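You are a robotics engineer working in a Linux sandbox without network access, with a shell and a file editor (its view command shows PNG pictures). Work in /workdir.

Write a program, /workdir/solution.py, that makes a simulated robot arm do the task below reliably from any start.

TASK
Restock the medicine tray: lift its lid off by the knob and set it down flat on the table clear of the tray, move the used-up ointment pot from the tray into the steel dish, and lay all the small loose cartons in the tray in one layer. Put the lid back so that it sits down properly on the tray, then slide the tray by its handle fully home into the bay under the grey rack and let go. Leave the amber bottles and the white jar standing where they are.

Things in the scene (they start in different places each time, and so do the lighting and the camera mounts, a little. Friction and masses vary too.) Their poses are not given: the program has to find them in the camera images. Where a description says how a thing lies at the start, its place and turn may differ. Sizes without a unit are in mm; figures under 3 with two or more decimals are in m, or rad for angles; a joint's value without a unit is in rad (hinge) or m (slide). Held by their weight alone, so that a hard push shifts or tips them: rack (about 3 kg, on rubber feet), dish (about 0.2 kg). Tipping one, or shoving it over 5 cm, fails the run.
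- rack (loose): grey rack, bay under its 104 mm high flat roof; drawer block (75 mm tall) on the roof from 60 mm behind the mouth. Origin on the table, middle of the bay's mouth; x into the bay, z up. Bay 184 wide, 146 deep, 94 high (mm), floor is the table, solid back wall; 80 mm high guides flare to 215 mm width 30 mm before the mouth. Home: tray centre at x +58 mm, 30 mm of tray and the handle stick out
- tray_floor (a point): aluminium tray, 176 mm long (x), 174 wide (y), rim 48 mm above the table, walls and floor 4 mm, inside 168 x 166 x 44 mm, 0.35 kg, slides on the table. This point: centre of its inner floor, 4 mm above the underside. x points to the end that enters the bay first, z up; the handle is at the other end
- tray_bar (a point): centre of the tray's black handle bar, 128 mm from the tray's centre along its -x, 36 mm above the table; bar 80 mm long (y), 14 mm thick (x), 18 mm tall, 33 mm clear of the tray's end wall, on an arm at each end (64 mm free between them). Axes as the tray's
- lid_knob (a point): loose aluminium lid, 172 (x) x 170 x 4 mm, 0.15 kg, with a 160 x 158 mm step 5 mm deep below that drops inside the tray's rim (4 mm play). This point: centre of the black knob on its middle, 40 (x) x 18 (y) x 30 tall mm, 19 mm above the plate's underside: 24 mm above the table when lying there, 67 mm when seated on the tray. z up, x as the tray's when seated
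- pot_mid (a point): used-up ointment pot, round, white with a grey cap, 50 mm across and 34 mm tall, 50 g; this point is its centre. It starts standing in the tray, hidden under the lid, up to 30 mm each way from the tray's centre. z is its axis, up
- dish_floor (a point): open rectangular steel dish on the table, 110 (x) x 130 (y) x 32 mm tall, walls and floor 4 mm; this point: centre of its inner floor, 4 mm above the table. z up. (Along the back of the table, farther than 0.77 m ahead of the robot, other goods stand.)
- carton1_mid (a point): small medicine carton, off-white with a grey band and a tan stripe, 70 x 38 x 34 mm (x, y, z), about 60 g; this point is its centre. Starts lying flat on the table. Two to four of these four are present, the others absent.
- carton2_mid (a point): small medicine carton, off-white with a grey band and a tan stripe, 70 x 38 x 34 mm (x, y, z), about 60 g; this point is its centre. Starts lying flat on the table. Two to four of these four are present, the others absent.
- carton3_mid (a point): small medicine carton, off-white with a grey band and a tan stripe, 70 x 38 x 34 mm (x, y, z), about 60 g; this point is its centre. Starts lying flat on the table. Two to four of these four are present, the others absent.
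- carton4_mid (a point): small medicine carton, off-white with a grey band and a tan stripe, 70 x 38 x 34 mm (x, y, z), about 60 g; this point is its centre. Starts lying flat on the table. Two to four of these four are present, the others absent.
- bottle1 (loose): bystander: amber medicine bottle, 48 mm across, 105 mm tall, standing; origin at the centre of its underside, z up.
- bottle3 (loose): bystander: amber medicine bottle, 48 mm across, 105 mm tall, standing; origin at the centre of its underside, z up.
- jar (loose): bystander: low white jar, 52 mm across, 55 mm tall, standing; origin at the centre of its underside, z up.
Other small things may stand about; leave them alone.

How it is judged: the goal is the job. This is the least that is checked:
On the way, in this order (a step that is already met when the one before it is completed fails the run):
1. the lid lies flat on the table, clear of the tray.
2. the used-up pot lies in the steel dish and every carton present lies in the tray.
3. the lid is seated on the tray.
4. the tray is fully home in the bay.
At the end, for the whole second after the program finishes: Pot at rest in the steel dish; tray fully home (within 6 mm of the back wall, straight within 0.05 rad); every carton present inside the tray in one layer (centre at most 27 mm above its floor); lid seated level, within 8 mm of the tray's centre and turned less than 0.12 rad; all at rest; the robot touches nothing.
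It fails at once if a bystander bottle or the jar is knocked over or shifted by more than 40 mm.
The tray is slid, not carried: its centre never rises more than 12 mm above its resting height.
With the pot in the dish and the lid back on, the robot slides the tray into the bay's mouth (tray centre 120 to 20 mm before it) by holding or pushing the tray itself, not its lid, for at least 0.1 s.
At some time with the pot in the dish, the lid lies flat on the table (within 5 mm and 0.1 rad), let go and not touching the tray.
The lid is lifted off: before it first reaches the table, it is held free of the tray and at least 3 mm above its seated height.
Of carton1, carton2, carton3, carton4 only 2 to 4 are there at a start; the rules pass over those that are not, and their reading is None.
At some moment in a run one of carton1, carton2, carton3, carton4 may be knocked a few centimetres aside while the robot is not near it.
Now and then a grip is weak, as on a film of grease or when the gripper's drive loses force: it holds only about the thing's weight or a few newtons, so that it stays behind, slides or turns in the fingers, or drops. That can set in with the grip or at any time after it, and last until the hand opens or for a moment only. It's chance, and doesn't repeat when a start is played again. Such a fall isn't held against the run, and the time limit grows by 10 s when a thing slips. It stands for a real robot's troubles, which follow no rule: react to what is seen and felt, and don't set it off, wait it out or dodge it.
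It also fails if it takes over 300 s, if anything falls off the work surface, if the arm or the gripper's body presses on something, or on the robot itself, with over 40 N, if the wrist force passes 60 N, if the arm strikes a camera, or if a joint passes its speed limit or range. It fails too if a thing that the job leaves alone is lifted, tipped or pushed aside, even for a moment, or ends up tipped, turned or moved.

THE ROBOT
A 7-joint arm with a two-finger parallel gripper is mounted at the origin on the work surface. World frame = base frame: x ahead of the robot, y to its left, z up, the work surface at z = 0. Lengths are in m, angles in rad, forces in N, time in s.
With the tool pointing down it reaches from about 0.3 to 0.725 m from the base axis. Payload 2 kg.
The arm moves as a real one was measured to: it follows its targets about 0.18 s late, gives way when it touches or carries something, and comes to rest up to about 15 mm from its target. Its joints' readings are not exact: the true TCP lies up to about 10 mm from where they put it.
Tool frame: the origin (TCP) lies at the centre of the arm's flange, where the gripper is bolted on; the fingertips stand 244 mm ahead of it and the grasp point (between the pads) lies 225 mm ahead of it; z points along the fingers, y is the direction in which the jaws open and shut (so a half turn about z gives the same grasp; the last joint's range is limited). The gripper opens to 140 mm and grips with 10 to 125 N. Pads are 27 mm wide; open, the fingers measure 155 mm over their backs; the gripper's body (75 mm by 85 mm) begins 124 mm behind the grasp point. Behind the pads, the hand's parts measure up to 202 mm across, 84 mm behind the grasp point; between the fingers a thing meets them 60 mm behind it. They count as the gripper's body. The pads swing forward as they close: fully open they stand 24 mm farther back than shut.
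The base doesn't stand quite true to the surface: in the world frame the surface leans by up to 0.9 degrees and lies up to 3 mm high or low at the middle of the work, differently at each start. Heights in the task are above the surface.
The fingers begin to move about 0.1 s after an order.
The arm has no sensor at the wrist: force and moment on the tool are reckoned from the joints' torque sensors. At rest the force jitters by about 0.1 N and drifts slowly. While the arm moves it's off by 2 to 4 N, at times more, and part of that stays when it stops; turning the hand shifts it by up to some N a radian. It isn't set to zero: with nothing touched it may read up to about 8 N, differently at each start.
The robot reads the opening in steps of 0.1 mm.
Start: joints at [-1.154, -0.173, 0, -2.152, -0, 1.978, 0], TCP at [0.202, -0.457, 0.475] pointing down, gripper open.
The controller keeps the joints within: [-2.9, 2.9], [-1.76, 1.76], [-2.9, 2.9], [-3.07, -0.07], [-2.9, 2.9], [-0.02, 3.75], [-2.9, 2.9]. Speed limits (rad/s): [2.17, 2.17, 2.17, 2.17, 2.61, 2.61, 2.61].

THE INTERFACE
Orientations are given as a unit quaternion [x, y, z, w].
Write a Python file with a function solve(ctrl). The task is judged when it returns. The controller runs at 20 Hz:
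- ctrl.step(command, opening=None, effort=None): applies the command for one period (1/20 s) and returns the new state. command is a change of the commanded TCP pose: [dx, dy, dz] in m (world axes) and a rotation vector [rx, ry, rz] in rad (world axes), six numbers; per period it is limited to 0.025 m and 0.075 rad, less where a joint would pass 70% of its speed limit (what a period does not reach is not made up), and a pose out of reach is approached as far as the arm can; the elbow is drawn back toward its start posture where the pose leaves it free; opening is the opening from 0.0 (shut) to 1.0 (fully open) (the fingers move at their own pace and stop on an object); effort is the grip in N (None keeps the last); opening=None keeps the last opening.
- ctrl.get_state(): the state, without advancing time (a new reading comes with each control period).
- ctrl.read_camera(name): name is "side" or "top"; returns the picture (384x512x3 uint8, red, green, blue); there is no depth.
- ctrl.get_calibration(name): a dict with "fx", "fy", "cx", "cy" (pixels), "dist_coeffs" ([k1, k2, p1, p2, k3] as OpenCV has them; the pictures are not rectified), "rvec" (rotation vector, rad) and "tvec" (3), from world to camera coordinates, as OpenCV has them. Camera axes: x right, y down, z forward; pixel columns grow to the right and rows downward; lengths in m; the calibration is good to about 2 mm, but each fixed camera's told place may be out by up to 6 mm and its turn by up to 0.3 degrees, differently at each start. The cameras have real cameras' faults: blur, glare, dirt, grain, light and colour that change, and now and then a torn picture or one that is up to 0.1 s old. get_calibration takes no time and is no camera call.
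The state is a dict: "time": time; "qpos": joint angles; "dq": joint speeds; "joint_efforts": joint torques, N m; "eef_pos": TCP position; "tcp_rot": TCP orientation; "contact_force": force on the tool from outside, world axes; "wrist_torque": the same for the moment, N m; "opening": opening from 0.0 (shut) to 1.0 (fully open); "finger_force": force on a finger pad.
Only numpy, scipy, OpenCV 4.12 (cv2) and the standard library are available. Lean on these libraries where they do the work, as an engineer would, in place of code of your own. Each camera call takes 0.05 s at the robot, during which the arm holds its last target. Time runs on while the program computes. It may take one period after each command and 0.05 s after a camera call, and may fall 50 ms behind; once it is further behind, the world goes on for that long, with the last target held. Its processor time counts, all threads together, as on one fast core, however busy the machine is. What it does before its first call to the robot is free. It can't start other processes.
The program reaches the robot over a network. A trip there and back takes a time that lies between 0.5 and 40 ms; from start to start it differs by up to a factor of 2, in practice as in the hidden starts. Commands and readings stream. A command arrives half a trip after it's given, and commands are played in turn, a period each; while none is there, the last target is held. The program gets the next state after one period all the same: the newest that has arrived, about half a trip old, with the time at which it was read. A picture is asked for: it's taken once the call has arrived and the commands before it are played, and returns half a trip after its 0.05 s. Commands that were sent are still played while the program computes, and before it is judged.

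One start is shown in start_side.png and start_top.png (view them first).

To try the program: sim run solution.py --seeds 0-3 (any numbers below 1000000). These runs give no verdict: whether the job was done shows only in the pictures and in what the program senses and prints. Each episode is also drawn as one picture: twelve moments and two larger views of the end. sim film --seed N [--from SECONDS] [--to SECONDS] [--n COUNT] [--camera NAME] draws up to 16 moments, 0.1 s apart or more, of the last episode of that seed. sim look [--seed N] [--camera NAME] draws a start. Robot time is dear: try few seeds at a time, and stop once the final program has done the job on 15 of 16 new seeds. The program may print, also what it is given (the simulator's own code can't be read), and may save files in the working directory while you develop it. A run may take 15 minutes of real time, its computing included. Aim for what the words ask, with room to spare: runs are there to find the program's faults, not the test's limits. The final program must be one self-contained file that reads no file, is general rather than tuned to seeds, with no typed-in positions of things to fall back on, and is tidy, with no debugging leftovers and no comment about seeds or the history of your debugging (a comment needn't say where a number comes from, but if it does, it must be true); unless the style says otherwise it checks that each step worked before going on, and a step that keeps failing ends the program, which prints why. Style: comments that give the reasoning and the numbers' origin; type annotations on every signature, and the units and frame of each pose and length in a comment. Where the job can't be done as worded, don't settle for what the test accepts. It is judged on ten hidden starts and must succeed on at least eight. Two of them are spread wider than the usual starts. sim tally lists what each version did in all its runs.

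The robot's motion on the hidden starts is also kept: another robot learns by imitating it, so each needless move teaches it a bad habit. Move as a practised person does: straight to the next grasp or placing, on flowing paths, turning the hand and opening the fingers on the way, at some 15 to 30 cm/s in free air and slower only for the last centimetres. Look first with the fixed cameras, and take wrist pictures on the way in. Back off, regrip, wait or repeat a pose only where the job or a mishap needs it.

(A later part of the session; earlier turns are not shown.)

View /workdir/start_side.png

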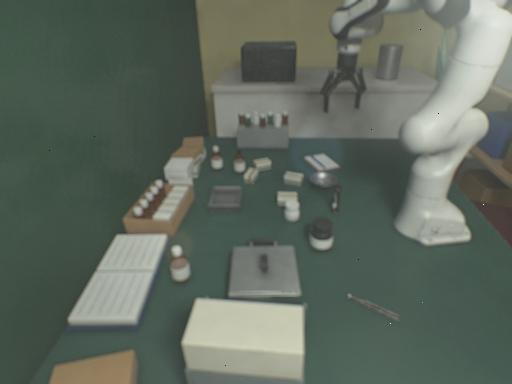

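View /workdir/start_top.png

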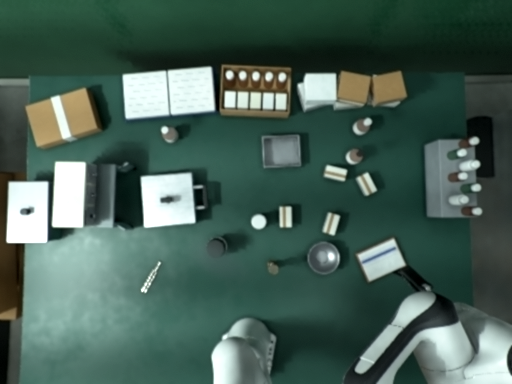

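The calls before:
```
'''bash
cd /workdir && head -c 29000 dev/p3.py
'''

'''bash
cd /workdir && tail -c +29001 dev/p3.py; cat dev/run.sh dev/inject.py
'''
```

```text


# ---------------------------------------------------------------- the job

UP = np.array([0.0, 0.0, 1.0, 0.0])  # a hand pose's z
TRIES = 4  # per thing
GRIP_Z = 0.012  # fingertips above what a carton or the pot stands on
HANDLE = (0.050, 0.084)  # outline of the bar and its arms, tray frame
# Cartons lie across the tray in two rows, with 30 mm for the fingers on each side and 9 mm at
# the ends. Their centres (x, y) in the tray's frame, by their number:
SLOTS = {2: [(0.036, 0.0), (-0.036, 0.0)],
         3: [(0.036, 0.0395), (0.036, -0.0395), (-0.036, 0.0)],
         4: [(0.036, 0.0395), (0.036, -0.0395), (-0.036, 0.0395), (-0.036, -0.0395)]}
FINGERS_ON_CARTON = (PAD_WIDTH, CARTON[1] + 2 * (PAD_THICK + 0.004))  # their outline as they let go
LEAST_ROOM = 0.004  # round a slot, for the hand to get a carton into it
CARTON_ON_END = (CARTON[1], CARTON[2], CARTON[0])
POT_ON_SIDE = (POT[0], POT[2], POT[0])
POT_CLARITY = 0.34  # find_pot gives less where there is no pot
SLIDES = (0.0, -0.008, 0.008, -0.016, 0.016)  # grasps along a carton, from its centre
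LAST_JOINT = 2.45  # how far it is turned at most, well within its range


class Thing(NamedTuple):
    """A carton or the pot, to be gripped across its y axis."""
    pose: Array  # flat pose, as seen
    size: tuple[float, float, float]  # as it lies
    base: float = 0.0  # height of its underside above the table


class Grasp(NamedTuple):
    """How to take a thing."""
    hand: Array  # hand pose, as seen
    gap: float  # between the pads on the way down
    score: float  # roughly the least clearance


class Job:
    """What is known of the scene, and the steps. Poses are as seen unless they are called read."""

    def __init__(self, ctrl: Any) -> None:
        self.ctrl, self.arm, self.eye = ctrl, Arm(ctrl), HandEye()
        self.cameras = {name: Camera(ctrl.get_calibration(name)) for name in ("top", "side")}
        self.laid: list[Array] = []  # flat poses of the cartons in the tray
        self.lid_z = LID_TOP_SEATED  # top of its plate above the table
        self.lid_fell = False  # if so, that height is a guess
        self.pot: Thing | None = None  # while it waits to be moved
        self.taken = self.arm.pose()  # hand pose, as read, at the last grip
        self.left: Array | None = None  # the same at the last carton's release, until it has been seen
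        self.bump: tuple[Array, Array] | None = None  # a carton that a finger met, and the miss (x, y)
        top, side = self.look("top", 3), self.look("side", 2)
        self.top, self.side = top, side  # the newest pictures
        self.first_top = top  # to tell later what has changed
        lid = find_lid(top, COARSE, LID_TOP_SEATED)
        if lid is None:
            raise Failure("the tray was not found")
        lid = top.fit(lid.pose, TRAY_EDGES)  # the outline is really the tray's rim round the lid
        align_side_camera(side, lid.pose)
        self.rack = find_rack(top, side, lid.pose)
        self.lid = np.append(lid.pose[:2], self.rack[2] + wrapped(lid.pose[2] - self.rack[2], np.pi / 2))
        self.tray = self.lid.copy()
        self.first_lid, self.first_handle = self.lid.copy(), self.handle()
        self.first_overhang = lid_overhang(side, self.tray)
        self.dish = find_dish(top, [(self.tray, TRAY), (self.rack, (2 * RACK_BACK, BLOCK[1]))])
        self.take_stock(find_boxes(top, CARTON, WORK, 16))
        self.lid_place = self.plan_lid_place()

    def take_stock(self, cartons: list[Array]) -> None:
        """Note the cartons (flat poses) as the ones to move, and all else in the pictures as clutter."""
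        self.loose = [Thing(pose, CARTON) for pose in cartons]
        self.count = len(cartons)
        self.clutter = Clutter(self.top, self.side, self.rack, self.furniture() + [t[:2] for t in self.loose])

    def look(self, name: str, frames: int = 1) -> View:
        """The mean of some pictures from a camera."""
        pictures = [self.ctrl.read_camera(name) for _ in range(frames)]
        self.arm.state = self.ctrl.get_state()
        return View(self.cameras[name], pictures, self.arm.balls())

    def handle(self) -> Array:
        """Flat pose of the middle of the tray's handle."""
        return np.append(to_world(self.tray, (-(TRAY[0] + HANDLE[0]) / 2, 0)), self.tray[2])

    def furniture(self) -> list[tuple[Array, Vector]]:
        """Rectangles (flat pose, size) of the tray, its handle and the dish."""
        return [(self.tray, TRAY), (self.handle(), HANDLE), (self.dish, DISH)]

    def read(self, hand: Array) -> Array:
        """A hand pose as the arm reads it."""
        return hand - self.eye.offset(hand)

    def hand(self, place: Vector, z: float, yaw: float) -> Array:
        """The hand pose with the least turn from now that is at yaw or half turns from it."""
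        yaws = yaw + np.pi * np.arange(-3, 4)
        yaws = yaws[np.abs(np.arctan2(place[1], place[0]) - yaws) < LAST_JOINT]
        return np.array([place[0], place[1], z, yaws[np.abs(yaws - self.arm.target[3]).argmin()]])

    def room(self, points: Array, but: Array | None = None) -> Array:
        """Distance from points (..., 2) to the nearest thing or wall, except the carton at but."""
        distances = [TABLE.read(self.clutter.to_any, points), box_distance(self.handle(), HANDLE, points)]
        for pose, size in ((self.tray, TRAY), (self.dish, DISH)):
            distances.append(np.abs(box_distance(pose, size, points) + FLOOR / 2) - FLOOR / 2)
        for pose in [thing.pose for thing in self.loose] + self.laid:
            if pose is not but:  # nudging a carton does no harm, so it counts a little smaller
                distances.append(box_distance(pose, CARTON, points) + 0.003)
        return np.min(distances, 0)

    def plan_grasp(self, thing: Thing, turns: Vector = (0.0,), slides: Vector = (0.0,)) -> Grasp:
        """The grasp with the most room for the fingers, turned by one of turns from the thing's
        yaw and moved along its length by one of slides."""
        options = np.array(list(product(turns, slides, (0, -0.003, 0.003, -0.006, 0.006),
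                                        (0.02, 0.016, 0.012, 0.009, 0.006, 0.004))))
        turn, slide, aside, play = options.T
        yaw = thing.pose[2] + turn
        along, across = heading(yaw).T, heading(yaw + np.pi / 2).T
        place = thing.pose[:2] + along * slide[:, None] + across * aside[:, None]

        def corners(out: float) -> Array:
            """Points (6, options, 2) on both fingers, out from the pads' faces."""
            return np.array([place + along * x * PAD_WIDTH + across * y * (thing.size[1] / 2 + play + out)[:, None]
                             for x in (-0.5, 0, 0.5) for y in (-1, 1)])

        outside = np.minimum(self.room(corners(PAD_THICK), thing.pose),
                             TABLE.read(self.clutter.to_tall, corners(KNUCKLE)) + 0.004).min(0)
        # Landing on the thing itself only costs a second try, so less room will do on that side.
        inside = play - np.abs(aside) + 0.002
        hands = {y: self.hand(thing.pose, 0.0, y)[3] for y in set(yaw)}
        yaw = np.array([hands[y] for y in yaw])
        least = np.minimum(outside, inside)
        score = (np.minimum(least, 0.012 + 0.1 * (least - 0.012)) - 0.2 * np.abs(slide) - 0.1 * np.abs(aside)
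                 - 0.002 * np.abs(yaw - self.arm.target[3]) - (inside < 0.0055))
        best = score.argmax()
        z = thing.base + max(GRIP_Z, thing.size[2] - 0.03)
        return Grasp(np.array([*place[best], z, yaw[best]]), thing.size[1] + 2 * play[best], score[best])

    def plan_lid_place(self) -> Array:
        """A free flat pose for the lid, with the hand's yaw; roomy, and near the tray."""
        places = TABLE.xy[::4, ::4].reshape(-1, 2)
        radius, azimuth = np.hypot(*places.T), np.arctan2(places[:, 1], places[:, 0])
        free = np.minimum(self.room(TABLE.xy), box_distance(self.tray, TRAY, TABLE.xy))
        for thing in self.loose:  # room for the fingers, even after a knock
            free = np.minimum(free, box_distance(thing.pose, CARTON, TABLE.xy) - 0.04)
        usable = ((radius > REACH[0] + 0.04) & (radius < REACH[1] - 0.06) & (places[:, 0] > LID[0] * 0.7)
                  & (TABLE.read(free, places) > LID[0] / 2))
        places, azimuth = places[usable], azimuth[usable]
        in_sight = np.linalg.norm(places - self.cameras["top"].place[:2], axis=1) > 0.48
        best_score, best = -np.inf, None
        for turn in np.linspace(-np.pi / 2, np.pi / 2, 13):
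            yaw = self.hand(self.lid, 0.0, self.lid[2])[3] + turn
            room = TABLE.read(free, places[:, None] + patch(LID, 10) @ turned(yaw).T).min(1, initial=1.0)
            # Well off to the side of the top camera the lid shows past the wrist, and a turned
            # one then tells the arm's offset in both directions. The hand has to come round to
            # the cartons' slots anyway.
            score = (8 * np.minimum(room, 0.04) - np.linalg.norm(places - self.tray[:2], axis=1)
                     + in_sight * (0.2 + 0.1 * abs(np.sin(turn))))
            score[(room < 0.018) | (np.abs(azimuth - yaw) > LAST_JOINT - 0.3)] = -np.inf
            if score.max(initial=-np.inf) > best_score:
                best_score, best = score.max(), np.append(places[score.argmax()], yaw)
        if best is None:
            raise Failure("there is no room for the lid on the table")
        return best

    def slot_room(self, slots: Array) -> Array:
        """Clearance of a carton and the fingers on it at flat poses (n, 3) in the tray's frame."""
        rim = np.vstack([patch(CARTON, 5), patch(FINGERS_ON_CARTON, 3)])
        points = slots[:, None, :2] + np.array([rim @ turned(yaw).T for yaw in (0, np.pi / 2)])[(slots[:, 2] > 0) * 1]
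        room = [-box_distance((0, 0, 0), TRAY_INSIDE, points)]
        room += [box_distance(pose, CARTON, to_world(self.tray, points)) for pose in self.laid]
        return np.min(room, (0, 2))

    def plan_slot(self) -> tuple[Array, float]:
        """Flat pose for the next carton, and the clearance that it and the later ones will have."""
        needed = self.count - len(self.laid)
        nudges = patch((0.012, 0.012), 7)
        free = []
        for slot in SLOTS[self.count]:
            slots = np.insert(nudges + slot, 2, np.pi / 2, 1)
            room = self.slot_room(slots)
            best = np.argmax(np.minimum(room, 0.0085) - 0.2 * np.linalg.norm(nudges, axis=1))
            if room[best] > LEAST_ROOM:
                free.append((slots[best], room[best]))
        slot, room = free[0] if len(free) >= needed else self.pack(needed)
        return np.append(to_world(self.tray, slot[:2]), self.tray[2] + slot[2]), room

    def pack(self, needed: int) -> tuple[Array, float]:
        """With a carton out of its slot: the first of the roomiest set of up to three flat poses
        (tray frame) for the cartons still needed, and that set's clearance."""
        slots = np.array(list(product(*[np.arange(-14, 15) * 0.0035] * 2, (0, np.pi / 2))))
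        room = self.slot_room(slots) - 0.001 * (slots[:, 2] == 0)  # lengthwise it can't be seen in the hand
        # Several only fit if each keeps close to a wall or to a carton.
        keep = np.argsort(np.abs(room - 0.007) if needed > 1 else -room)[:250]
        slots, room = slots[keep], room[keep]
        carton, fingers = (np.where(slots[:, 2:] > 0, size[1::-1], size[:2]) / 2 for size in (CARTON, FINGERS_ON_CARTON))
        between = np.abs(slots[:, None, :2] - slots[:, :2]) - carton
        pair = np.minimum((between - carton[:, None]).max(2), (between - fingers[:, None]).max(2))
        pair = np.minimum(np.minimum(pair, pair.T), np.minimum.outer(room, room)).astype(np.float32)
        least = room if needed <= 1 else pair.max(1)
        if needed > 2:
            least = np.array([np.minimum(np.minimum.outer(row, row), pair).max() for row in pair])
        best = np.argmax(least + 0.05 * room)
        return slots[best], float(least[best])

    # ------------------------------------------------------------ moves

    def travel(self, end: Array, hang: float = 0.0, radius: float = 0.055, gap: float | None = None,
               revise: Callable[[], Array | None] | None = None) -> None:
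        """Arch over the clutter to a hand pose, arriving on the way down. What is carried hangs
        below the fingertips by hang and reaches out by radius. The pads go to gap once clear."""
        arm, goal = self.arm, self.read(end)
        start = arm.target.copy()
        chord = (goal - start)[:2]
        sideways = np.array([-chord[1], chord[0]])
        share = np.linspace(0, 1, 9)[:, None]
        # A slight curve round something tall is shorter than a climb over it.
        bows = np.array([0, -0.1, 0.1, -0.2, 0.2])
        ways = [start[:2] + share * chord + np.sin(np.pi * share) * bow * sideways for bow in bows]
        tops = np.array([max(self.clutter.highest(way, radius), TRAY[2]) for way in ways])
        reachable = np.array([REACH[0] < np.hypot(*way[4]) < REACH[1] for way in ways])
        best = np.argmin(tops + 0.8 * np.abs(bows) * np.hypot(*chord) + ~reachable)
        height = max(tops[best] + hang + 0.035, end[2] + 0.03) + goal[2] - end[2]
        spare = max(start[2] - height, 0.0)
        path = arch(start - UP * spare, goal, height)
        progress = (path - start)[:, :2] @ chord / max(chord @ chord, 1e-9)
        path[:, :2] += np.outer(np.sin(np.pi * progress), bows[best] * sideways)
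        path[:, 2] += spare * (1 - ease(progress))

        def on_the_way() -> Array | None:
            """Set the fingers once they are out of the tray, and pass on a changed goal."""
            if gap is not None and arm.pose()[2] > height - 0.03:
                arm.gap = gap
            new_end = revise() if revise else None
            return None if new_end is None else self.read(new_end)

        arm.follow(timed(evenly(path), APPROACH), on_the_way)

    def grip(self, width: float, effort: float) -> None:
        """Close on something of that width; the top camera looks while the fingers move."""
        arm = self.arm
        arm.gap, arm.effort, arm.weak = 0.0, effort, False
        unloaded = np.median(arm.forces, 0)[2]
        arm.step()
        self.top = self.look("top")
        for _ in range(24):
            before = arm.opening()
            # The pads swing forward as they close; the hand rises if that brings them to the floor.
            arm.step(arm.target + UP * 0.0015 * (arm.forces[-1][2] - unloaded > 5))
            if abs(before - arm.opening()) < 0.0005 and (arm.state["finger_force"] > 0.5 or before < 0.002):
                break
        if abs(arm.opening() - width) > 0.007:
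            raise Mishap(f"the fingers closed to {arm.opening() * 1000:.0f} mm, not {width * 1000:.0f}")
        arm.holding, self.taken = arm.opening(), arm.pose()

    def release(self, play: float) -> Array:
        """Open each finger by play while the top camera looks; returns the hand pose then, as read."""
        arm = self.arm
        arm.gap, arm.holding = min(arm.opening() + 2 * play, STROKE), None
        arm.step()
        self.top = self.look("top")
        hand = arm.pose()
        for _ in range(12):
            if arm.opening() > arm.gap - play:
                break
            arm.step()
        return hand

    def stand_back(self, place: Vector, keep_hold: bool = False) -> None:
        """After a mishap, swing the arm aside so that both cameras see a place (x, y), and look."""
        arm = self.arm
        if not keep_hold:
            if arm.opening() > 0.004 and arm.gap == 0:
                self.release(0.006)
            arm.holding = None
        azimuth = np.arctan2(place[1], place[0])
        azimuth += 0.85 if azimuth < np.arctan2(self.tray[1], self.tray[0]) - 0.25 else -1.0
        spot, hang = (REACH[0] + 0.1) * heading(azimuth), 0.04 * keep_hold
        self.travel(self.hand(spot, Clutter.TALL + 0.03 + hang, arm.target[3]), hang)
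        arm.step()
        self.top, self.side = self.look("top", 3), self.look("side", 2)

    def viewpoints(self, lost: Vector) -> Iterator[None]:
        """Look at the place (x, y) where a thing was lost and then, if asked, at what the arm hid."""
        for place in (lost, None):
            self.stand_back(self.arm.target if place is None else place)
            self.track_tray()
            yield

    def attempt(self, what: str, step: Callable[[], None], look_again: Callable[[], bool]) -> None:
        """Do a step. After a mishap look_again updates the scene and tells if the step is done."""
        for _ in range(TRIES):
            if self.arm.state["time"] > 280:
                raise Failure(f"there is no time left for {what}")
            try:
                return step()
            except Mishap as mishap:
                print(f"{self.arm.state['time']:.1f} s, {what}: {mishap}")
                if look_again():
                    return None
        raise Failure(f"{what} failed {TRIES} times")

    # ------------------------------------------------------------ learning the arm's offset

    def learn_across(self, seen: Array, hand: Array, noise: float) -> None:
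        """A gripped thing, seen at a flat pose, is midway between the pads; hand is as read."""
        across = heading(hand[3] + np.pi / 2)
        self.eye.learn(self.eye.row(hand, across), across @ (seen[:2] - hand[:2]), noise)

    def learn_along(self, before: Array, after: Array, hand: Array, noise: float) -> None:
        """A thing keeps its place along the pads from the last grip to hand (as read); it was seen
        at the flat poses before and after."""
        first, last = heading(self.taken[3]), heading(hand[3])
        self.eye.learn(self.eye.row(hand, last) - self.eye.row(self.taken, first),
                       last @ (after[:2] - hand[:2]) - first @ (before[:2] - self.taken[:2]), noise)

    def learn_rise(self, rise: float, hand: Array) -> None:
        """The gripped thing has touched down higher by rise than it was taken; hand is as read.

        This is trusted little, for it may have slid up between the pads."""
        if not self.arm.weak:
            self.eye.learn(self.eye.row(hand, UP) - self.eye.row(self.taken, UP),
                           rise + self.taken[2] - hand[2], 0.005)

    def placing(self, before: Array, rise: float, place: Vector, yaw: float) -> Array:
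        """Hand pose that sets the thing gripped at the flat pose before down at place (x, y),
        turned to yaw and higher by rise."""
        taken = self.taken + self.eye.offset(self.taken)
        hand = self.hand(place, taken[2] + rise, yaw)
        hand[:2] -= heading(hand[3]) * (heading(taken[3]) @ (before[:2] - taken[:2]))
        return hand

    # ------------------------------------------------------------ keeping track

    def sight_margin(self, point: Array) -> float:
        """How far (px) a world point is from being hidden from the top camera by the arm."""
        centres, radii = self.cameras["top"].discs(self.arm.balls())
        return float(np.min(np.linalg.norm(centres - self.cameras["top"].project([point[:3]]), axis=1) - radii))

    def track_tray(self) -> None:
        """Update the open tray, and the cartons in it, from the newest top picture."""
        fit = self.top.fit(self.tray, TRAY_EDGES, (5, 3, 2))
        if fit.visible > 0.7 and quality(fit) > 0.7:
            self.laid = [np.append(to_world(fit.pose, to_local(self.tray, pose)), pose[2]) for pose in self.laid]
            self.tray = fit.pose
        unsure = []
        for index, old in enumerate(self.laid):
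            # Aluminium is as bright as a carton, but bluer.
            pose = fit_box(self.top.tinted(2, -1), old, LAID_CARTON, 0.1)
            if pose is not None:
                self.laid[index] = pose
                if self.left is not None and index == len(self.laid) - 1 and abs(pose[2] - old[2]) < 0.05:
                    self.learn_across(pose, self.left, 0.002)
            elif self.top.sees(old, LAID_EDGES) > 0.5:
                unsure.append(index)
        self.left = None
        if unsure and len(self.laid) < self.count:
            side = self.look("side")
            for index in unsure:
                others = self.laid[:index] + self.laid[index + 1:]
                self.laid[index] = find_laid_carton(self.top, side, self.tray, self.laid[index], others)

    def track_cartons(self) -> bool:
        """Check the loose cartons against the newest top picture; True if one has moved."""
        moved = False
        for index, thing in enumerate(self.loose):
            if thing.base > 0 or thing.size != CARTON or self.top.sees(thing.pose, CARTON_EDGES) < 0.99:
                continue
            pose = fit_box(self.top, thing.pose, CARTON)
            if pose is None or apart(pose, thing.pose) > 0.003:
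                others = [other.pose for other in self.loose if other is not thing]
                for pose in self.cartons_on_table(Grid.about(thing.pose, 0.12, WORK.cell), others, 1):
                    self.loose[index] = Thing(pose, CARTON)
                    moved |= apart(pose, thing.pose) > 0.003
        return moved

    def cartons_on_table(self, grid: Grid, known: list[Array], wanted: int, size: Vector = CARTON) -> list[Array]:
        """Flat poses of up to wanted cartons on the bare table, besides those at the known poses."""
        found: list[Array] = []
        for lenience in (0.0, 0.25):  # one that touches something shows less of its outline
            if len(found) >= wanted:
                break
            for pose in find_boxes(self.top, size, grid, 24 if grid is WORK else 6, lenience):
                if (TABLE.read(self.clutter.to_any, pose[None])[0] > 0.008
                        and min(box_distance(*thing, pose) for thing in self.furniture()) > 0
                        and all(apart(pose, other) > 0.028 for other in known + found)):
                    found.append(pose)
        return found[:wanted]

    def cartons_in(self, holder: Array, extent: Vector, size: Vector) -> list[Thing]:
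        """The carton, if any, that has fallen on the tray, its handle or the dish (flat pose, extent)."""
        top, grid = self.top.tinted(2, -1), Grid.about(holder, 0.15, 0.003)
        for lenience in (0.0, 0.15, 0.3):
            for pose in find_boxes(top, np.add(size, (0, 0, FLOOR)), grid, 6, lenience):
                if box_distance(holder, extent, pose) < 0 and all(apart(pose, p) > 0.02 for p in self.laid):
                    flat = self.room(to_world(pose, patch(size, 9))).min() > -0.001
                    propped = BAR_Z if extent == HANDLE else 0.02  # on the handle, a wall or a neighbour
                    return [Thing(pose, size, FLOOR if flat else propped)]
        return []

    def newcomer(self) -> tuple[Array, float] | None:
        """Flat pose and width/length ratio of the largest patch where the table was bare at first."""
        top = self.top
        new = (top.camera.flatten(top.not_table()[0] & ~cv2.dilate(top.hidden, None, iterations=6), TABLE, 0.02) > 0)
        new &= ~ndimage.binary_dilation(self.clutter.seen_at_start)
        new &= np.hypot(TABLE.xy[..., 0], TABLE.xy[..., 1]) < REACH[1] + 0.06
        for thing in [(self.lid, LID)] + self.furniture() + [t[:2] for t in self.loose]:
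            new &= box_distance(*thing, TABLE.xy) > 0.008
        red = top.camera.flatten(top.red, TABLE, 0.02)
        labels, count = ndimage.label(ndimage.binary_opening(new & (red > 1.2 * np.median(red)), iterations=2))
        if count == 0:
            return None
        points = TABLE.xy[labels == np.bincount(labels[labels > 0]).argmax()]
        centre, (a, b), degrees = cv2.minAreaRect((1000 * points).astype(np.float32))
        return np.append(np.array(centre) / 1000, np.radians(degrees + 90 * (b > a))), min(a, b) / max(a, b)

    # ------------------------------------------------------------ the lid

    def take_lid(self) -> float:
        """Grip the knob; returns how far the fingertips are above the plate."""
        arm, gap = self.arm, 0.072
        hand = self.hand(self.lid, self.lid_z - setback(gap), self.lid[2])
        self.travel(hand + UP * (KNOB[2] + 0.025), gap=gap)
        if not arm.lower(self.read(hand), KNOB[2] + 0.01, 0.008, max(0.024, self.lid_z * self.lid_fell)):
            raise Mishap("the lid was not felt where it was seen")
        plate = arm.pose()[2] + setback(gap)
        self.eye.learn(self.eye.row(hand, UP), self.lid_z - plate, 0.0007)
        for _ in range(3):  # the pads swing forward as they close
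            arm.step(arm.target + UP * (setback(gap) + 0.004) / 3)
        self.grip(KNOB[1], FIRM)
        return self.taken[2] - plate

    def open_tray(self) -> None:
        """Lift the lid off and lay it on the table."""
        arm = self.arm
        over = self.take_lid()
        hand = self.taken + self.eye.offset(self.taken)
        side = self.look("side")
        # Two measures of where the jaws are: the tray that they have drawn along, to within the
        # lid's play, and the fingers themselves.
        tray, fingers = fit_covered_tray(side, self.lid), find_fingers(side, hand)
        if self.lid_z == LID_TOP_SEATED and quality(tray) > 0.5:
            self.learn_across(tray.pose, self.taken, 0.002)
        if fingers is not None:
            across, shift = fingers
            self.eye.learn(self.eye.row(hand, across), across @ (hand - self.taken)[:2] + shift, 0.0013)
        end = np.insert(self.lid_place, 2, LID_TOP_LYING + over)
        self.travel(end + UP * 0.03, hang=0.015, radius=0.13)
        if not arm.lower(self.read(end), 0.015, 0.008, 0.02):
            raise Mishap("the table was not felt")
        left = self.release(0.012)
        self.side = self.look("side")
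        if left[2] - self.read(end)[2] > 0.015:
            raise Mishap("the lid did not come down flat")
        self.learn_rise(LID_TOP_LYING - self.lid_z, left)
        lying = (left + self.eye.offset(left))[[0, 1, 3]]
        fit = self.top.fit(lying, LID_LYING_EDGES, (6, 3, 2))
        if quality(fit) > 0.75 and fit.visible > 0.6:
            lying = fit.pose
            self.learn_across(lying, left, 0.0015)
        else:
            lying[:2] += lying[:2] - self.placing(self.lid, 0.0, lying, lying[2])[:2]
        # Even a reckoned place ties the offsets here and at the tray, so that the way back fits.
        self.learn_along(self.lid, lying, left, 0.003 if arm.weak else 0.0007)
        self.lid, self.lid_z = lying, LID_TOP_LYING

    def find_lid_again(self) -> None:
        """Look for the lid where the hand lost or left it."""
        hand = self.arm.pose() + self.eye.offset(self.arm.pose())
        self.stand_back(hand)
        # It is on the tray, leans on it or lies on the table.
        gap = box_distance(self.tray, TRAY, hand)
        z = LID_TOP_SEATED if gap < 0 else 0.035 if gap < LID[0] / 2 else LID_TOP_LYING
        fit = find_lid(self.top, Grid.about(hand, 0.24, COARSE.cell), z)
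        if fit is None:
            raise Failure("the lid was not found again")
        poses = [np.append(fit.pose[:2], hand[3] + wrapped(fit.pose[2] + turn - hand[3], np.pi)) for turn in (0, np.pi / 2)]
        votes = [knob_contrast(self.top, pose, z) - 0.1 * abs(pose[2] - hand[3]) for pose in poses]
        self.lid, self.lid_z = poses[int(np.argmax(votes))], z
        self.lid_fell = apart(self.lid, self.tray) > 0.015

    def lid_stayed(self) -> bool:
        """After a slip just above where the lid was: is it still there, to be taken again at once?"""
        arm = self.arm
        if arm.opening() > KNOB[1] / 2 or apart(arm.pose(), self.taken) > 0.01:
            return False
        if self.lid_z == LID_TOP_SEATED:
            fit = fit_covered_tray(self.look("side"), self.lid)
        else:
            fit = self.look("top").fit(self.lid, LID_LYING_EDGES)
        if quality(fit) < 0.7 or fit.visible < 0.6:
            return False
        self.lid, arm.holding = fit.pose, None
        return True

    def lid_is_aside(self) -> bool:
        """After a mishap: does the lid lie on the bare table, well clear of everything?"""
        if self.lid_stayed():
            return False
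        self.find_lid_again()
        if self.lid_z != LID_TOP_LYING or self.room(to_world(self.lid, patch(LID, 12))).min() < 0.008:
            return False
        if self.top.sees(self.tray, TRAY_EDGES) < 0.9:
            self.stand_back(self.tray)
        return True

    def close_tray(self) -> None:
        """Put the lid back, and check by feel and by sight that it has dropped into the rim."""
        arm = self.arm
        over = self.take_lid()
        if self.lid_z == LID_TOP_LYING:
            self.track_tray()
        end = self.placing(self.lid, 0.0, self.tray, self.tray[2])
        end[2] = LID_TOP_SEATED + over
        self.travel(end + UP * 0.03, hang=0.015, radius=0.13)
        seat
```

```text
= self.read(end)
        arm.lower(seat, 0.008, 0.0015, 0.012)
        # Its step on the rim holds the knob 2 to 5 mm up; but after a weak grip it may have slid
        # in the fingers, and only a look can tell.
        if arm.pose()[2] - seat[2] > 0.0012 and not arm.weak:
            self.feel_for_seat(seat)
        felt = -0.003 < arm.pose()[2] - seat[2] <= 0.0015 and not arm.weak
        self.release(0.01)
        overhang = lid_overhang(self.look("side"), self.tray) - self.first_overhang
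        if not felt or overhang > 2 or lid_gap(self.top, self.tray) > 0.03:
            raise Mishap("the lid may not have sat down")

    def feel_for_seat(self, seat: Array) -> None:
        """Rub the lid round a loop about the hand pose seat (as read) until it drops in."""
        arm = self.arm
        dropped = min(arm.pose()[2] - 0.0015, seat[2] + 0.001)
        for share in np.linspace(0, 1, 36):
            radius = 0.007 * min(5 * share, 1, 5 * (1 - share))
            arm.step(seat + np.append(-radius * heading(self.tray[2] + 10 * (share - 0.2)), (-0.004, 0)))
            arm.watch()
            if arm.pose()[2] < dropped:
                break
        arm.yield_to_contact()

    def lid_is_seated(self) -> bool:
        """After a mishap: is the lid's step inside the rim all round, so that it must have dropped in?"""
        if self.lid_stayed():
            return False
        self.find_lid_again()
        if apart(self.lid, self.tray) > 0.03:
            return False
        # The two outlines merge, so the knob stands for the lid and the handle for the tray.
        self.lid[2] = self.tray[2] + wrapped(self.lid[2] - self.tray[2], np.pi)
        views, handle = (self.first_top, self.top), self.handle()
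        self.lid = follow_patch(*views, self.first_lid, self.lid, (0.07, 0.05, LID_TOP_SEATED + KNOB[2] / 2))
        self.tray = self.tray + follow_patch(*views, self.first_handle, handle, (0.04, 0.11, BAR_Z + 0.005)) - handle
        corners = to_local(self.tray, to_world(self.lid, patch(LID_STEP, 2)))
        return bool(np.all(np.abs(corners) < np.array(TRAY_INSIDE) / 2)) and lid_gap(self.top, self.tray) < 0.03

    # ------------------------------------------------------------ the pot and the cartons

    def pick(self, thing: Thing, grasp: Grasp) -> None:
        """From above a thing, go down round it and grip it."""
        arm, end = self.arm, self.read(grasp.hand)
        depth = thing.base + thing.size[2] - grasp.hand[2]
        arm.gap = grasp.gap
        if arm.lower(end, depth + 0.012, np.clip(grasp.score / 2, 0.002, 0.006)):
            if arm.pose()[2] - end[2] > depth - 0.008:
                self.bump = (thing.pose, -arm.touched_side() * (grasp.gap - thing.size[1]) / 2)
                raise Mishap("a finger came down on something")
            if thing.base <= FLOOR:
                self.eye.learn(self.eye.row(end, UP), thing.base - setback(grasp.gap) - arm.pose()[2], 0.002)
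            for _ in range(3):
                arm.step(arm.target + UP * 0.003)
        self.grip(thing.size[1], GENTLE)

    def spot_pot_in_tray(self, spread: float) -> float:
        """Note the pot's likeliest place within spread of the tray's centre; returns how clear it is."""
        place, clarity = find_pot(self.top, self.side, self.tray, spread)
        self.pot = Thing(np.append(place, 0.0), POT, FLOOR)
        return clarity

    def move_pot(self) -> None:
        """Move the pot into the dish."""
        arm, pot = self.arm, self.pot
        grasp = self.plan_grasp(pot, np.linspace(0, np.pi, 12, endpoint=False) if pot.size == POT else (0.0,))
        self.travel(grasp.hand + UP * 0.055, gap=grasp.gap)
        self.pick(pot, grasp)
        self.track_cartons()
        end = self.placing(pot.pose, FLOOR - pot.base, self.dish, self.dish[2])
        self.travel(end + UP * 0.045, hang=0.015)
        if not arm.lower(self.read(end), DISH[2], 0.008, 0.02):
            raise Mishap("the dish's floor was not felt")
        high = arm.pose()[2] - self.read(end)[2]
        self.learn_rise(FLOOR - pot.base, arm.pose())
        self.release(0.007)
        if high > 0.02:
            raise Mishap("the pot did not reach the dish's floor")

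    def pot_is_in_dish(self) -> bool:
        """After a mishap: find the pot on the table, in the tray or in the dish."""
        lost = self.arm.pose()
        for _ in self.viewpoints(lost):
            self.track_cartons()
            new = self.newcomer()
            if new is not None:
                self.pot = Thing(new[0], POT if new[1] > 0.85 else POT_ON_SIDE)
                return False
            clarity = self.spot_pot_in_tray((TRAY_INSIDE[0] - POT[0]) / 2)
            if clarity > POT_CLARITY and box_distance(self.tray, TRAY, lost) < 0.05:
                return False
            # Its grey cap hardly shows on steel, but the dish does not look as it did when empty.
            if (self.top.sees(self.dish, DISH_EDGES) > 0.9 and box_distance(self.dish, DISH, lost) < 0.1
                    and change(self.first_top, self.top, self.dish, np.subtract(DISH, (0.01, 0.01, 0))) > 0.035):
                return True
            for lying in find_boxes(self.top, POT_ON_SIDE, Grid.about(self.tray, 0.13, 0.003), 3, 0.2):
                if box_distance(self.tray, TRAY, lying) < -0.015:
                    self.pot = Thing(lying, POT_ON_SIDE, FLOOR)
                    return False
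        raise Failure("the pot was not found again")

    def move_carton(self) -> None:
        """Lay one loose carton in the tray."""
        arm = self.arm
        self.track_cartons()
        # The easiest goes first: that makes room, and the arm's offset is better known by the last.
        grasps = [self.plan_grasp(thing, slides=SLIDES) for thing in self.loose]
        index = int(np.argmax([g.score + t.base * 10 - 0.01 * apart(t.pose, arm.target)
                               for t, g in zip(self.loose, grasps)]))
        grasp = grasps[index]
        if self.loose[index].size == CARTON_ON_END:
            self.topple(self.loose[index])
            raise Mishap("it stood on end and had to be tipped over")
        glanced = self.sight_margin(grasp.hand) < 45  # too close for another picture to add anything

        def glance() -> Array | None:
            """Just before the arm hides the carton, see whether it has been knocked aside."""
            nonlocal glanced, grasp
            if glanced or self.sight_margin(grasp.hand) > 32:  # a carton, a knock and two periods' way
                return None
            glanced, self.top = True, self.look("top")
            if not self.track_cartons():
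                return None
            grasp = self.plan_grasp(self.loose[index], slides=SLIDES)
            return grasp.hand + UP * 0.055

        self.travel(grasp.hand + UP * 0.055, gap=grasp.gap, revise=glance)
        self.pick(self.loose[index], grasp)
        self.track_tray()
        if self.plan_slot()[1] < LEAST_ROOM and self.loose[index].base == 0 and self.reclaim_stray():
            self.release(0.006)
        else:
            self.lay(self.loose.pop(index))

    def reclaim_stray(self) -> bool:
        """Count a laid carton as loose again if it is out of its slot and can be gripped."""
        slots = to_world(self.tray, SLOTS[self.count])
        for index, pose in enumerate(self.laid):
            stray = Thing(pose, CARTON, FLOOR)
            if min(apart(pose, slot) for slot in slots) > 0.008 and self.plan_grasp(stray, slides=SLIDES).score > -0.002:
                print(f"{self.arm.state['time']:.1f} s: a carton in the tray is in the way and is laid again")
                self.loose.append(stray)
                del self.laid[index]
                return True
        return False

    def lay(self, carton: Thing) -> None:
        """Carry the gripped carton to a free slot and set it down there."""
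        arm, hover, slot = self.arm, UP * (TRAY[2] + 0.02), self.plan_slot()[0]
        # If it is stopped though the slot looks free, it tries away from the wall, then toward it.
        nudges = [0.0, 0.005, -0.005]
        for number in range(3):
            end = self.placing(carton.pose, FLOOR - carton.base, slot, slot[2])
            along = heading(end[3])
            self.travel(end + hover, hang=0.04 if number else 0.015)
            # The side camera shows where along the pads it really sits.
            side = self.look("side")
            hand = arm.pose() + self.eye.offset(end)
            top_z = hand[2] - end[2] + LAID_CARTON[2] - PERIOD * arm.twist[2]  # the picture is a period old
            seen = find_held_carton(side, hand[[0, 1, 3]], top_z)
            if seen is not None:
                if number == 0 and not arm.weak:
                    self.learn_along(carton.pose, seen, arm.pose(), 0.002)
                end[:2] = slot[:2] - along * (along @ (seen - (arm.pose() + self.eye.offset(end))[:2]))
            goal = self.read(end)
            goal[:2] += nudges[0] * along * np.sign(along @ (self.tray - slot)[:2])
            arm.lower(goal, TRAY[2], 0.003, 0.02)
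            high = arm.pose()[2] - goal[2]
            if high < 0.026:  # on a neighbour it is 34 mm too high, on the rim 44
                break
            if number == 0:
                self.stand_back(self.tray, keep_hold=True)
                self.track_tray()
            slot, old = self.plan_slot()[0], slot
            nudges = nudges[apart(slot, old) < 0.004:]
        else:
            back = self.placing(carton.pose, 0.0, carton.pose, carton.pose[2])
            self.travel(back + hover, hang=0.04)
            arm.lower(self.read(back), CARTON[2], 0.004, 0.016)
            raise Mishap("it would not go into the tray and was put back")
        left = self.release(0.005)
        self.learn_rise(FLOOR - carton.base, left)
        if high > 0.012:
            raise Mishap("it came down askew")
        self.left = left
        self.laid.append(slot)

    def topple(self, carton: Thing) -> None:
        """Tip over a carton that stands on end, by a push near its top toward the freest side."""
        yaws = carton.pose[2] + np.pi / 2 * np.arange(4)
        lane = patch((0.16, 0.04), 7) + (0.02, 0)
        yaw = yaws[np.argmax([self.room(to_world([*carton.pose[:2], y], lane), carton.pose).min() for y in yaws])]
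        start = self.hand(carton.pose[:2] - 0.04 * heading(yaw), carton.base + 0.058, yaw + np.pi / 2)
        self.travel(start, hang=0.02, gap=0.0)
        self.arm.shift(self.arm.target + np.append(0.055 * heading(yaw), (0, 0)), APPROACH)

    def count_cartons(self) -> bool:
        """After a mishap: find every carton again; True if they all lie flat in the tray."""
        lost, wanted = self.arm.pose(), self.count - len(self.laid)
        for _ in self.viewpoints(lost):
            loose = [t for t in self.loose if self.top.sees(t.pose, CARTON_EDGES) < 0.9]
            for size in (CARTON, CARTON_ON_END):
                found = self.cartons_on_table(WORK, [t.pose for t in loose], wanted - len(loose), size)
                loose += [Thing(pose, size) for pose in found]
                for holder in self.furniture():
                    if len(loose) < wanted and box_distance(*holder, lost) < 0.1:
                        loose += self.cartons_in(*holder, size)
            self.loose = loose
            if len(loose) == wanted:
                break
        else:
            raise Failure("a carton was not found again")
        if self.bump and any(apart(t.pose, self.bump[0]) < 0.005 for t in loose):
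            # The carton that a finger met was where it was thought to be, so the hand was not.
            miss = np.linalg.norm(self.bump[1])
            row = self.eye.row(self.bump[0], self.bump[1] / miss)
            self.eye.learn(row, row @ self.eye.terms + miss, 0.003, sure=True)
        self.bump = None
        if all(t.size == CARTON and t.base == FLOOR and box_distance(self.tray, TRAY, t.pose) < 0 for t in loose):
            self.laid, self.loose = self.laid + [t.pose for t in loose], []
        return not self.loose

    # ------------------------------------------------------------ sliding the tray home

    def plan_slide(self) -> Array:
        """Flat poses of the tray from where it is to just short of home. It lines up with the bay
        before the guides, early or late as leaves the most room to the things beside it."""
        x, y = to_local(self.rack, self.tray)
        yaw = self.tray[2] - self.rack[2]
        stations = np.linspace(x, max(HOME_X - 0.018, x + 0.002), 70)
        lined_up = max(-0.03 - TRAY[0] / 2, x + 0.045)
        rim = np.vstack([TRAY_EDGES[:, :2], patch(TRAY, 2)])
        rim = rim[rim[:, 0] < 0]  # the front half is meant to come close to the rack
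        plans = []
        for delay in (0.0, 0.25, 0.5):
            off = 1 - ease(((stations - x) / (lined_up - x) - delay) / (1 - delay / 2))
            poses = np.column_stack([to_world(self.rack, np.column_stack([stations, y * off])),
                                     self.rack[2] + yaw * off])
            room = min(TABLE.read(self.clutter.to_any, to_world(pose, rim)).min() for pose in poses[:16:2])
            plans.append((min(room, 0.015) - 0.004 * delay, poses))
        return max(plans, key=itemgetter(0))[1]

    def slide_home(self) -> None:
        """Grip the handle, steer the tray into the bay and push until the back wall is felt."""
        arm = self.arm
        # The inner finger goes down the middle of the 33 mm slot behind the bar.
        bar = self.hand(to_world(self.tray, (BAR_X, 0)), BAR_Z - 0.016, self.tray[2] + np.pi / 2)
        self.travel(bar + UP * 0.05, hang=0.025, radius=0.04, gap=BAR_THICK + 0.033 - PAD_THICK - 0.002)
        if arm.lower(self.read(bar), 0.036, 0.004) and arm.pose()[2] > self.read(bar)[2] + 0.012:
            raise Mishap("a finger came down on the tray")
        self.grip(BAR_THICK, FIRM)
        path = np.array([self.read(np.array([*to_world(pose, (BAR_X, 0)), bar[2], bar[3] + pose[2] - self.tray[2]]))
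                         for pose in self.plan_slide()])
        path[:, 2] += self.taken[2] - path[0, 2]
        inward = np.append(heading(self.rack[2]), 0)
        path = timed(path, FEEL, 0.15)
        steered = len(path)
        path = np.vstack([path, path[-1] + np.outer(np.arange(1, 45) * FEEL * PERIOD, np.append(inward, 0))])
        unloaded, give, drags = np.median(arm.forces, 0), np.zeros(4), []
        for index, hand in enumerate(path):
            arm.step(hand + give)
            arm.watch()
            force = arm.forces[-1] - unloaded
            drags.append(-force @ inward)
            # The hand gives way to the table and the guides, beyond the forces that sliding makes.
            sideways = force + drags[-1] * inward
            give[:3] += 1e-4 * (sideways - np.clip(sideways, (-5, -5, -2), (5, 5, 3)))
            extra = drags[-1] - np.median(drags[:steered])
            stalled = arm.lateness[:3] @ inward > 0.003
            if stalled and extra > (5 if index >= steered else 10):  # far less than would shove the rack
                break
        arm.yield_to_contact()
        short = HOME_X + BAR_X - to_local(self.rack, arm.pose() + self.eye.offset(arm.pose()))[0]
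        if not stalled or abs(short) > 0.02:
            raise Mishap(f"the back wall was not felt, {short * 1000:.0f} mm from home")
        self.release(0.008)
        arm.shift(arm.target + UP * 0.1)

    def find_tray_again(self) -> bool:
        """After a mishap: draw the tray back out of the bay if it is still held, and look for it."""
        arm = self.arm
        depth = to_local(self.rack, arm.pose())[0] - BAR_X + 0.03 + TRAY[0] / 2
        if arm.holding is not None and arm.opening() > BAR_THICK / 2 and depth > 0:
            arm.holding = None
            arm.shift(arm.target - np.append((depth + 0.02) * heading(self.rack[2]), (0, 0)), APPROACH)
        hand = arm.pose() + self.eye.offset(arm.pose())
        yaw = self.rack[2] + wrapped(hand[3] + np.pi / 2 - self.rack[2], np.pi)
        self.tray = np.append(hand[:2] - BAR_X * heading(yaw), yaw)
        self.stand_back(self.tray)
        fit = self.top.fit(self.tray, LID_SEATED_EDGES, (8, 4, 2))
        if quality(fit) > 0.5:
            self.tray = fit.pose
        fit = self.top.fit(self.rack, RACK_EDGES[0])
        if quality(fit) > 0.75:
            self.rack = fit.pose
        return False

    def run(self) -> None:
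        """The whole job."""
        self.attempt("taking the lid off", self.open_tray, self.lid_is_aside)
        self.track_tray()
        # The arm may have hidden a carton at the start.
        cartons = [p for p in find_boxes(self.top, CARTON, WORK, 12) if box_distance(self.tray, TRAY, p) > 0]
        if len(cartons) > self.count:
            self.take_stock(cartons)
        if self.count not in SLOTS:
            raise Failure(f"{self.count} cartons were found, not two to four")
        if self.spot_pot_in_tray(0.042) < POT_CLARITY / 2:  # 30 mm off centre, and some
            raise Failure("no pot is to be seen in the tray")
        self.attempt("moving the pot", self.move_pot, self.pot_is_in_dish)
        while self.loose:
            self.attempt("moving a carton", self.move_carton, self.count_cartons)
        self.attempt("putting the lid back", self.close_tray, self.lid_is_seated)
        self.attempt("sliding the tray home", self.slide_home, self.find_tray_again)


def solve(ctrl: Any) -> None:
    """Do the job, or stop and say why not."""
    try:
        Job(ctrl).run()
    except (Failure, Mishap) as failure:
        print(f"stopped: {failure}")
    else:
        print("done: the tray is restocked and home")
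cd /workdir; cat dev/p1.py dev/p2.py dev/p3.py > solution.py; cat solution.py $2 dev/rec.py > dev/recorded.py
sim run dev/recorded.py --seeds $1 > /tmp/o.txt; sed 's/(forces smoothed.*limit)//' /tmp/o.txt | grep -v -e cap_ -e 'printed:'
python3 - <<'F'
import re,os
for s,n in re.findall(r'seed (\d+):.*?(cap_\d+\.pkl)',open('/tmp/o.txt').read(),re.S): os.rename(n,f'data/r{s}.pkl')
F


import pickle as _p0
_PLAN = {2: ('carton', .15), 3: ('pot', .17), 4: ('lid', .22), 6: ('carton', 'tray'), 7: ('pot', 'dish'), 8: ('lid2', .05), 13: ('pot', 'lift'), 14: ('lid', 'lift'), 15: ('carton', 'rim'), 17: ('none',None), 19: ('lid2','tray'), 20: ('lid',.08), 21: ('pot',.07), 24: ('carton','handle')}
_run0 = Job.run
def _run(job):
    ctrl, arm = job.ctrl, job.arm; tv = ctrl.get_calibration('top')['tvec']
    what, when = next((v for s, v in _PLAN.items() if np.allclose(_CAL[s], tv)), (None, None)); n = [0]
    class Wrap:
        def step(s, c, op, eff):
            h = arm.holding
            if h and n[0] == 0:
                kind = 'pot' if h > .044 else 'carton' if h > .03 else 'bar' if h < .0135 else 'lid2' if job.laid else 'lid'
                p = arm.pose(); go = {'tray': apart(p, job.tray) < .08, 'rim': apart(p, job.tray) < .15, 'handle': apart(p, job.tray) < .19, 'dish': apart(p, job.dish) < .02, 'lift': p[2] > arm.taken[2] + .005}[when] if isinstance(when, str) else when and apart(p, arm.taken) > when
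                if kind == what and go: n[0] = 1; s.w = (h + .008) / STROKE; print('inject', what, when, round(arm.state['time'], 1))
            if 0 < n[0] < 6: n[0] += 1; op = s.w
            return ctrl.step(c, op, eff)
    Arm.taken = property(lambda a: job.taken); arm.ctrl = Wrap()
    sl = job.slide_home
    def slide():
        if not hasattr(job, 'chk') and apart(arm.pose(), job.tray) < .03:
            job.chk = 1; r = job.lid_is_seated(); print('SEAT', r, to_local(job.tray, job.lid) * 1e3)
        sl()
    job.slide_home = slide
    if what == 'none':
        job.loose[0] = job.loose[0]._replace(size=CARTON_ON_END); job.rack[0] += .028
    _run0(job)
Job.run = _run
_CAL = {0: [-0.04242792565470671, 0.5310086316315461, 1.1691970871367583], 1: [-0.02096843861235921, 0.5273563287055258, 1.1898921465812369], 2: [-0.05373859736667075, 0.5318467772138377, 1.1878928339950652], 3: [-0.031907292192577166, 0.5082332097653196, 1.1963746593294697], 4: [-0.032227823695102936, 0.5319877139695766, 1.1931215189422315], 5: [-0.03506064047807318, 0.5186703913094101, 1.1806259019246301], 6: [-0.05554730638099256, 0.5317941657632147, 1.1958132400941666], 7: [-0.037342280583048004, 0.5237221808870637, 1.1653133434053191], 8: [-0.06653422515278132, 0.5245918266663903, 1.19253009507307], 9: [-0.02452773410477317, 0.5378580728546697, 1.1915998783306283], 10: [-0.06212962700010681, 0.503526473038115, 1.2234552638839458], 11: [-0.020915432301412604, 0.525066498791039, 1.191922900268415], 12: [-0.04530115820163435, 0.5275656362901971, 1.1781985303068339], 13: [-0.02752882671513003, 0.5266169346776804, 1.207853099236893], 14: [-0.05400230850851234, 0.5034608087847735, 1.1974083880677802], 15: [-0.028679458220497032, 0.5154730738118611, 1.1928253927708357], 16: [-0.016575882908600643, 0.5375983868204809, 1.1896277340940886], 17: [-0.02488900018446972, 0.5120221408280716, 1.1932729001095166], 18: [-0.03447915764224435, 0.50574144266468, 1.1991474652386607], 19: [-0.046495641380004685,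 0.5369681750382659, 1.1855275350190806], 20: [-0.05734999024202839, 0.5138528989968737, 1.2016373282062212], 21: [-0.040206646379589456, 0.5428363108541595, 1.1853352615956667], 22: [-0.02006075017227205, 0.5236077898538275, 1.1652679485773838], 23: [-0.049577560885238604, 0.510144410917133, 1.2112068489856027], 24: [-0.025277360986974983, 0.5249688309279599, 1.1808886572778956], 25: [-0.028124619994935325, 0.5057910267459937, 1.2099450671863723], 26: [-0.038105301742143494, 0.5128709110543577, 1.2104132663818425], 27: [-0.039040922189320655, 0.5110445309268592, 1.1980731117523702], 28: [-0.02603503540909803, 0.5374191010056074, 1.1974267173831508], 29: [-0.009424372793969266, 0.5283337611108841, 1.1768396671505525]}
```

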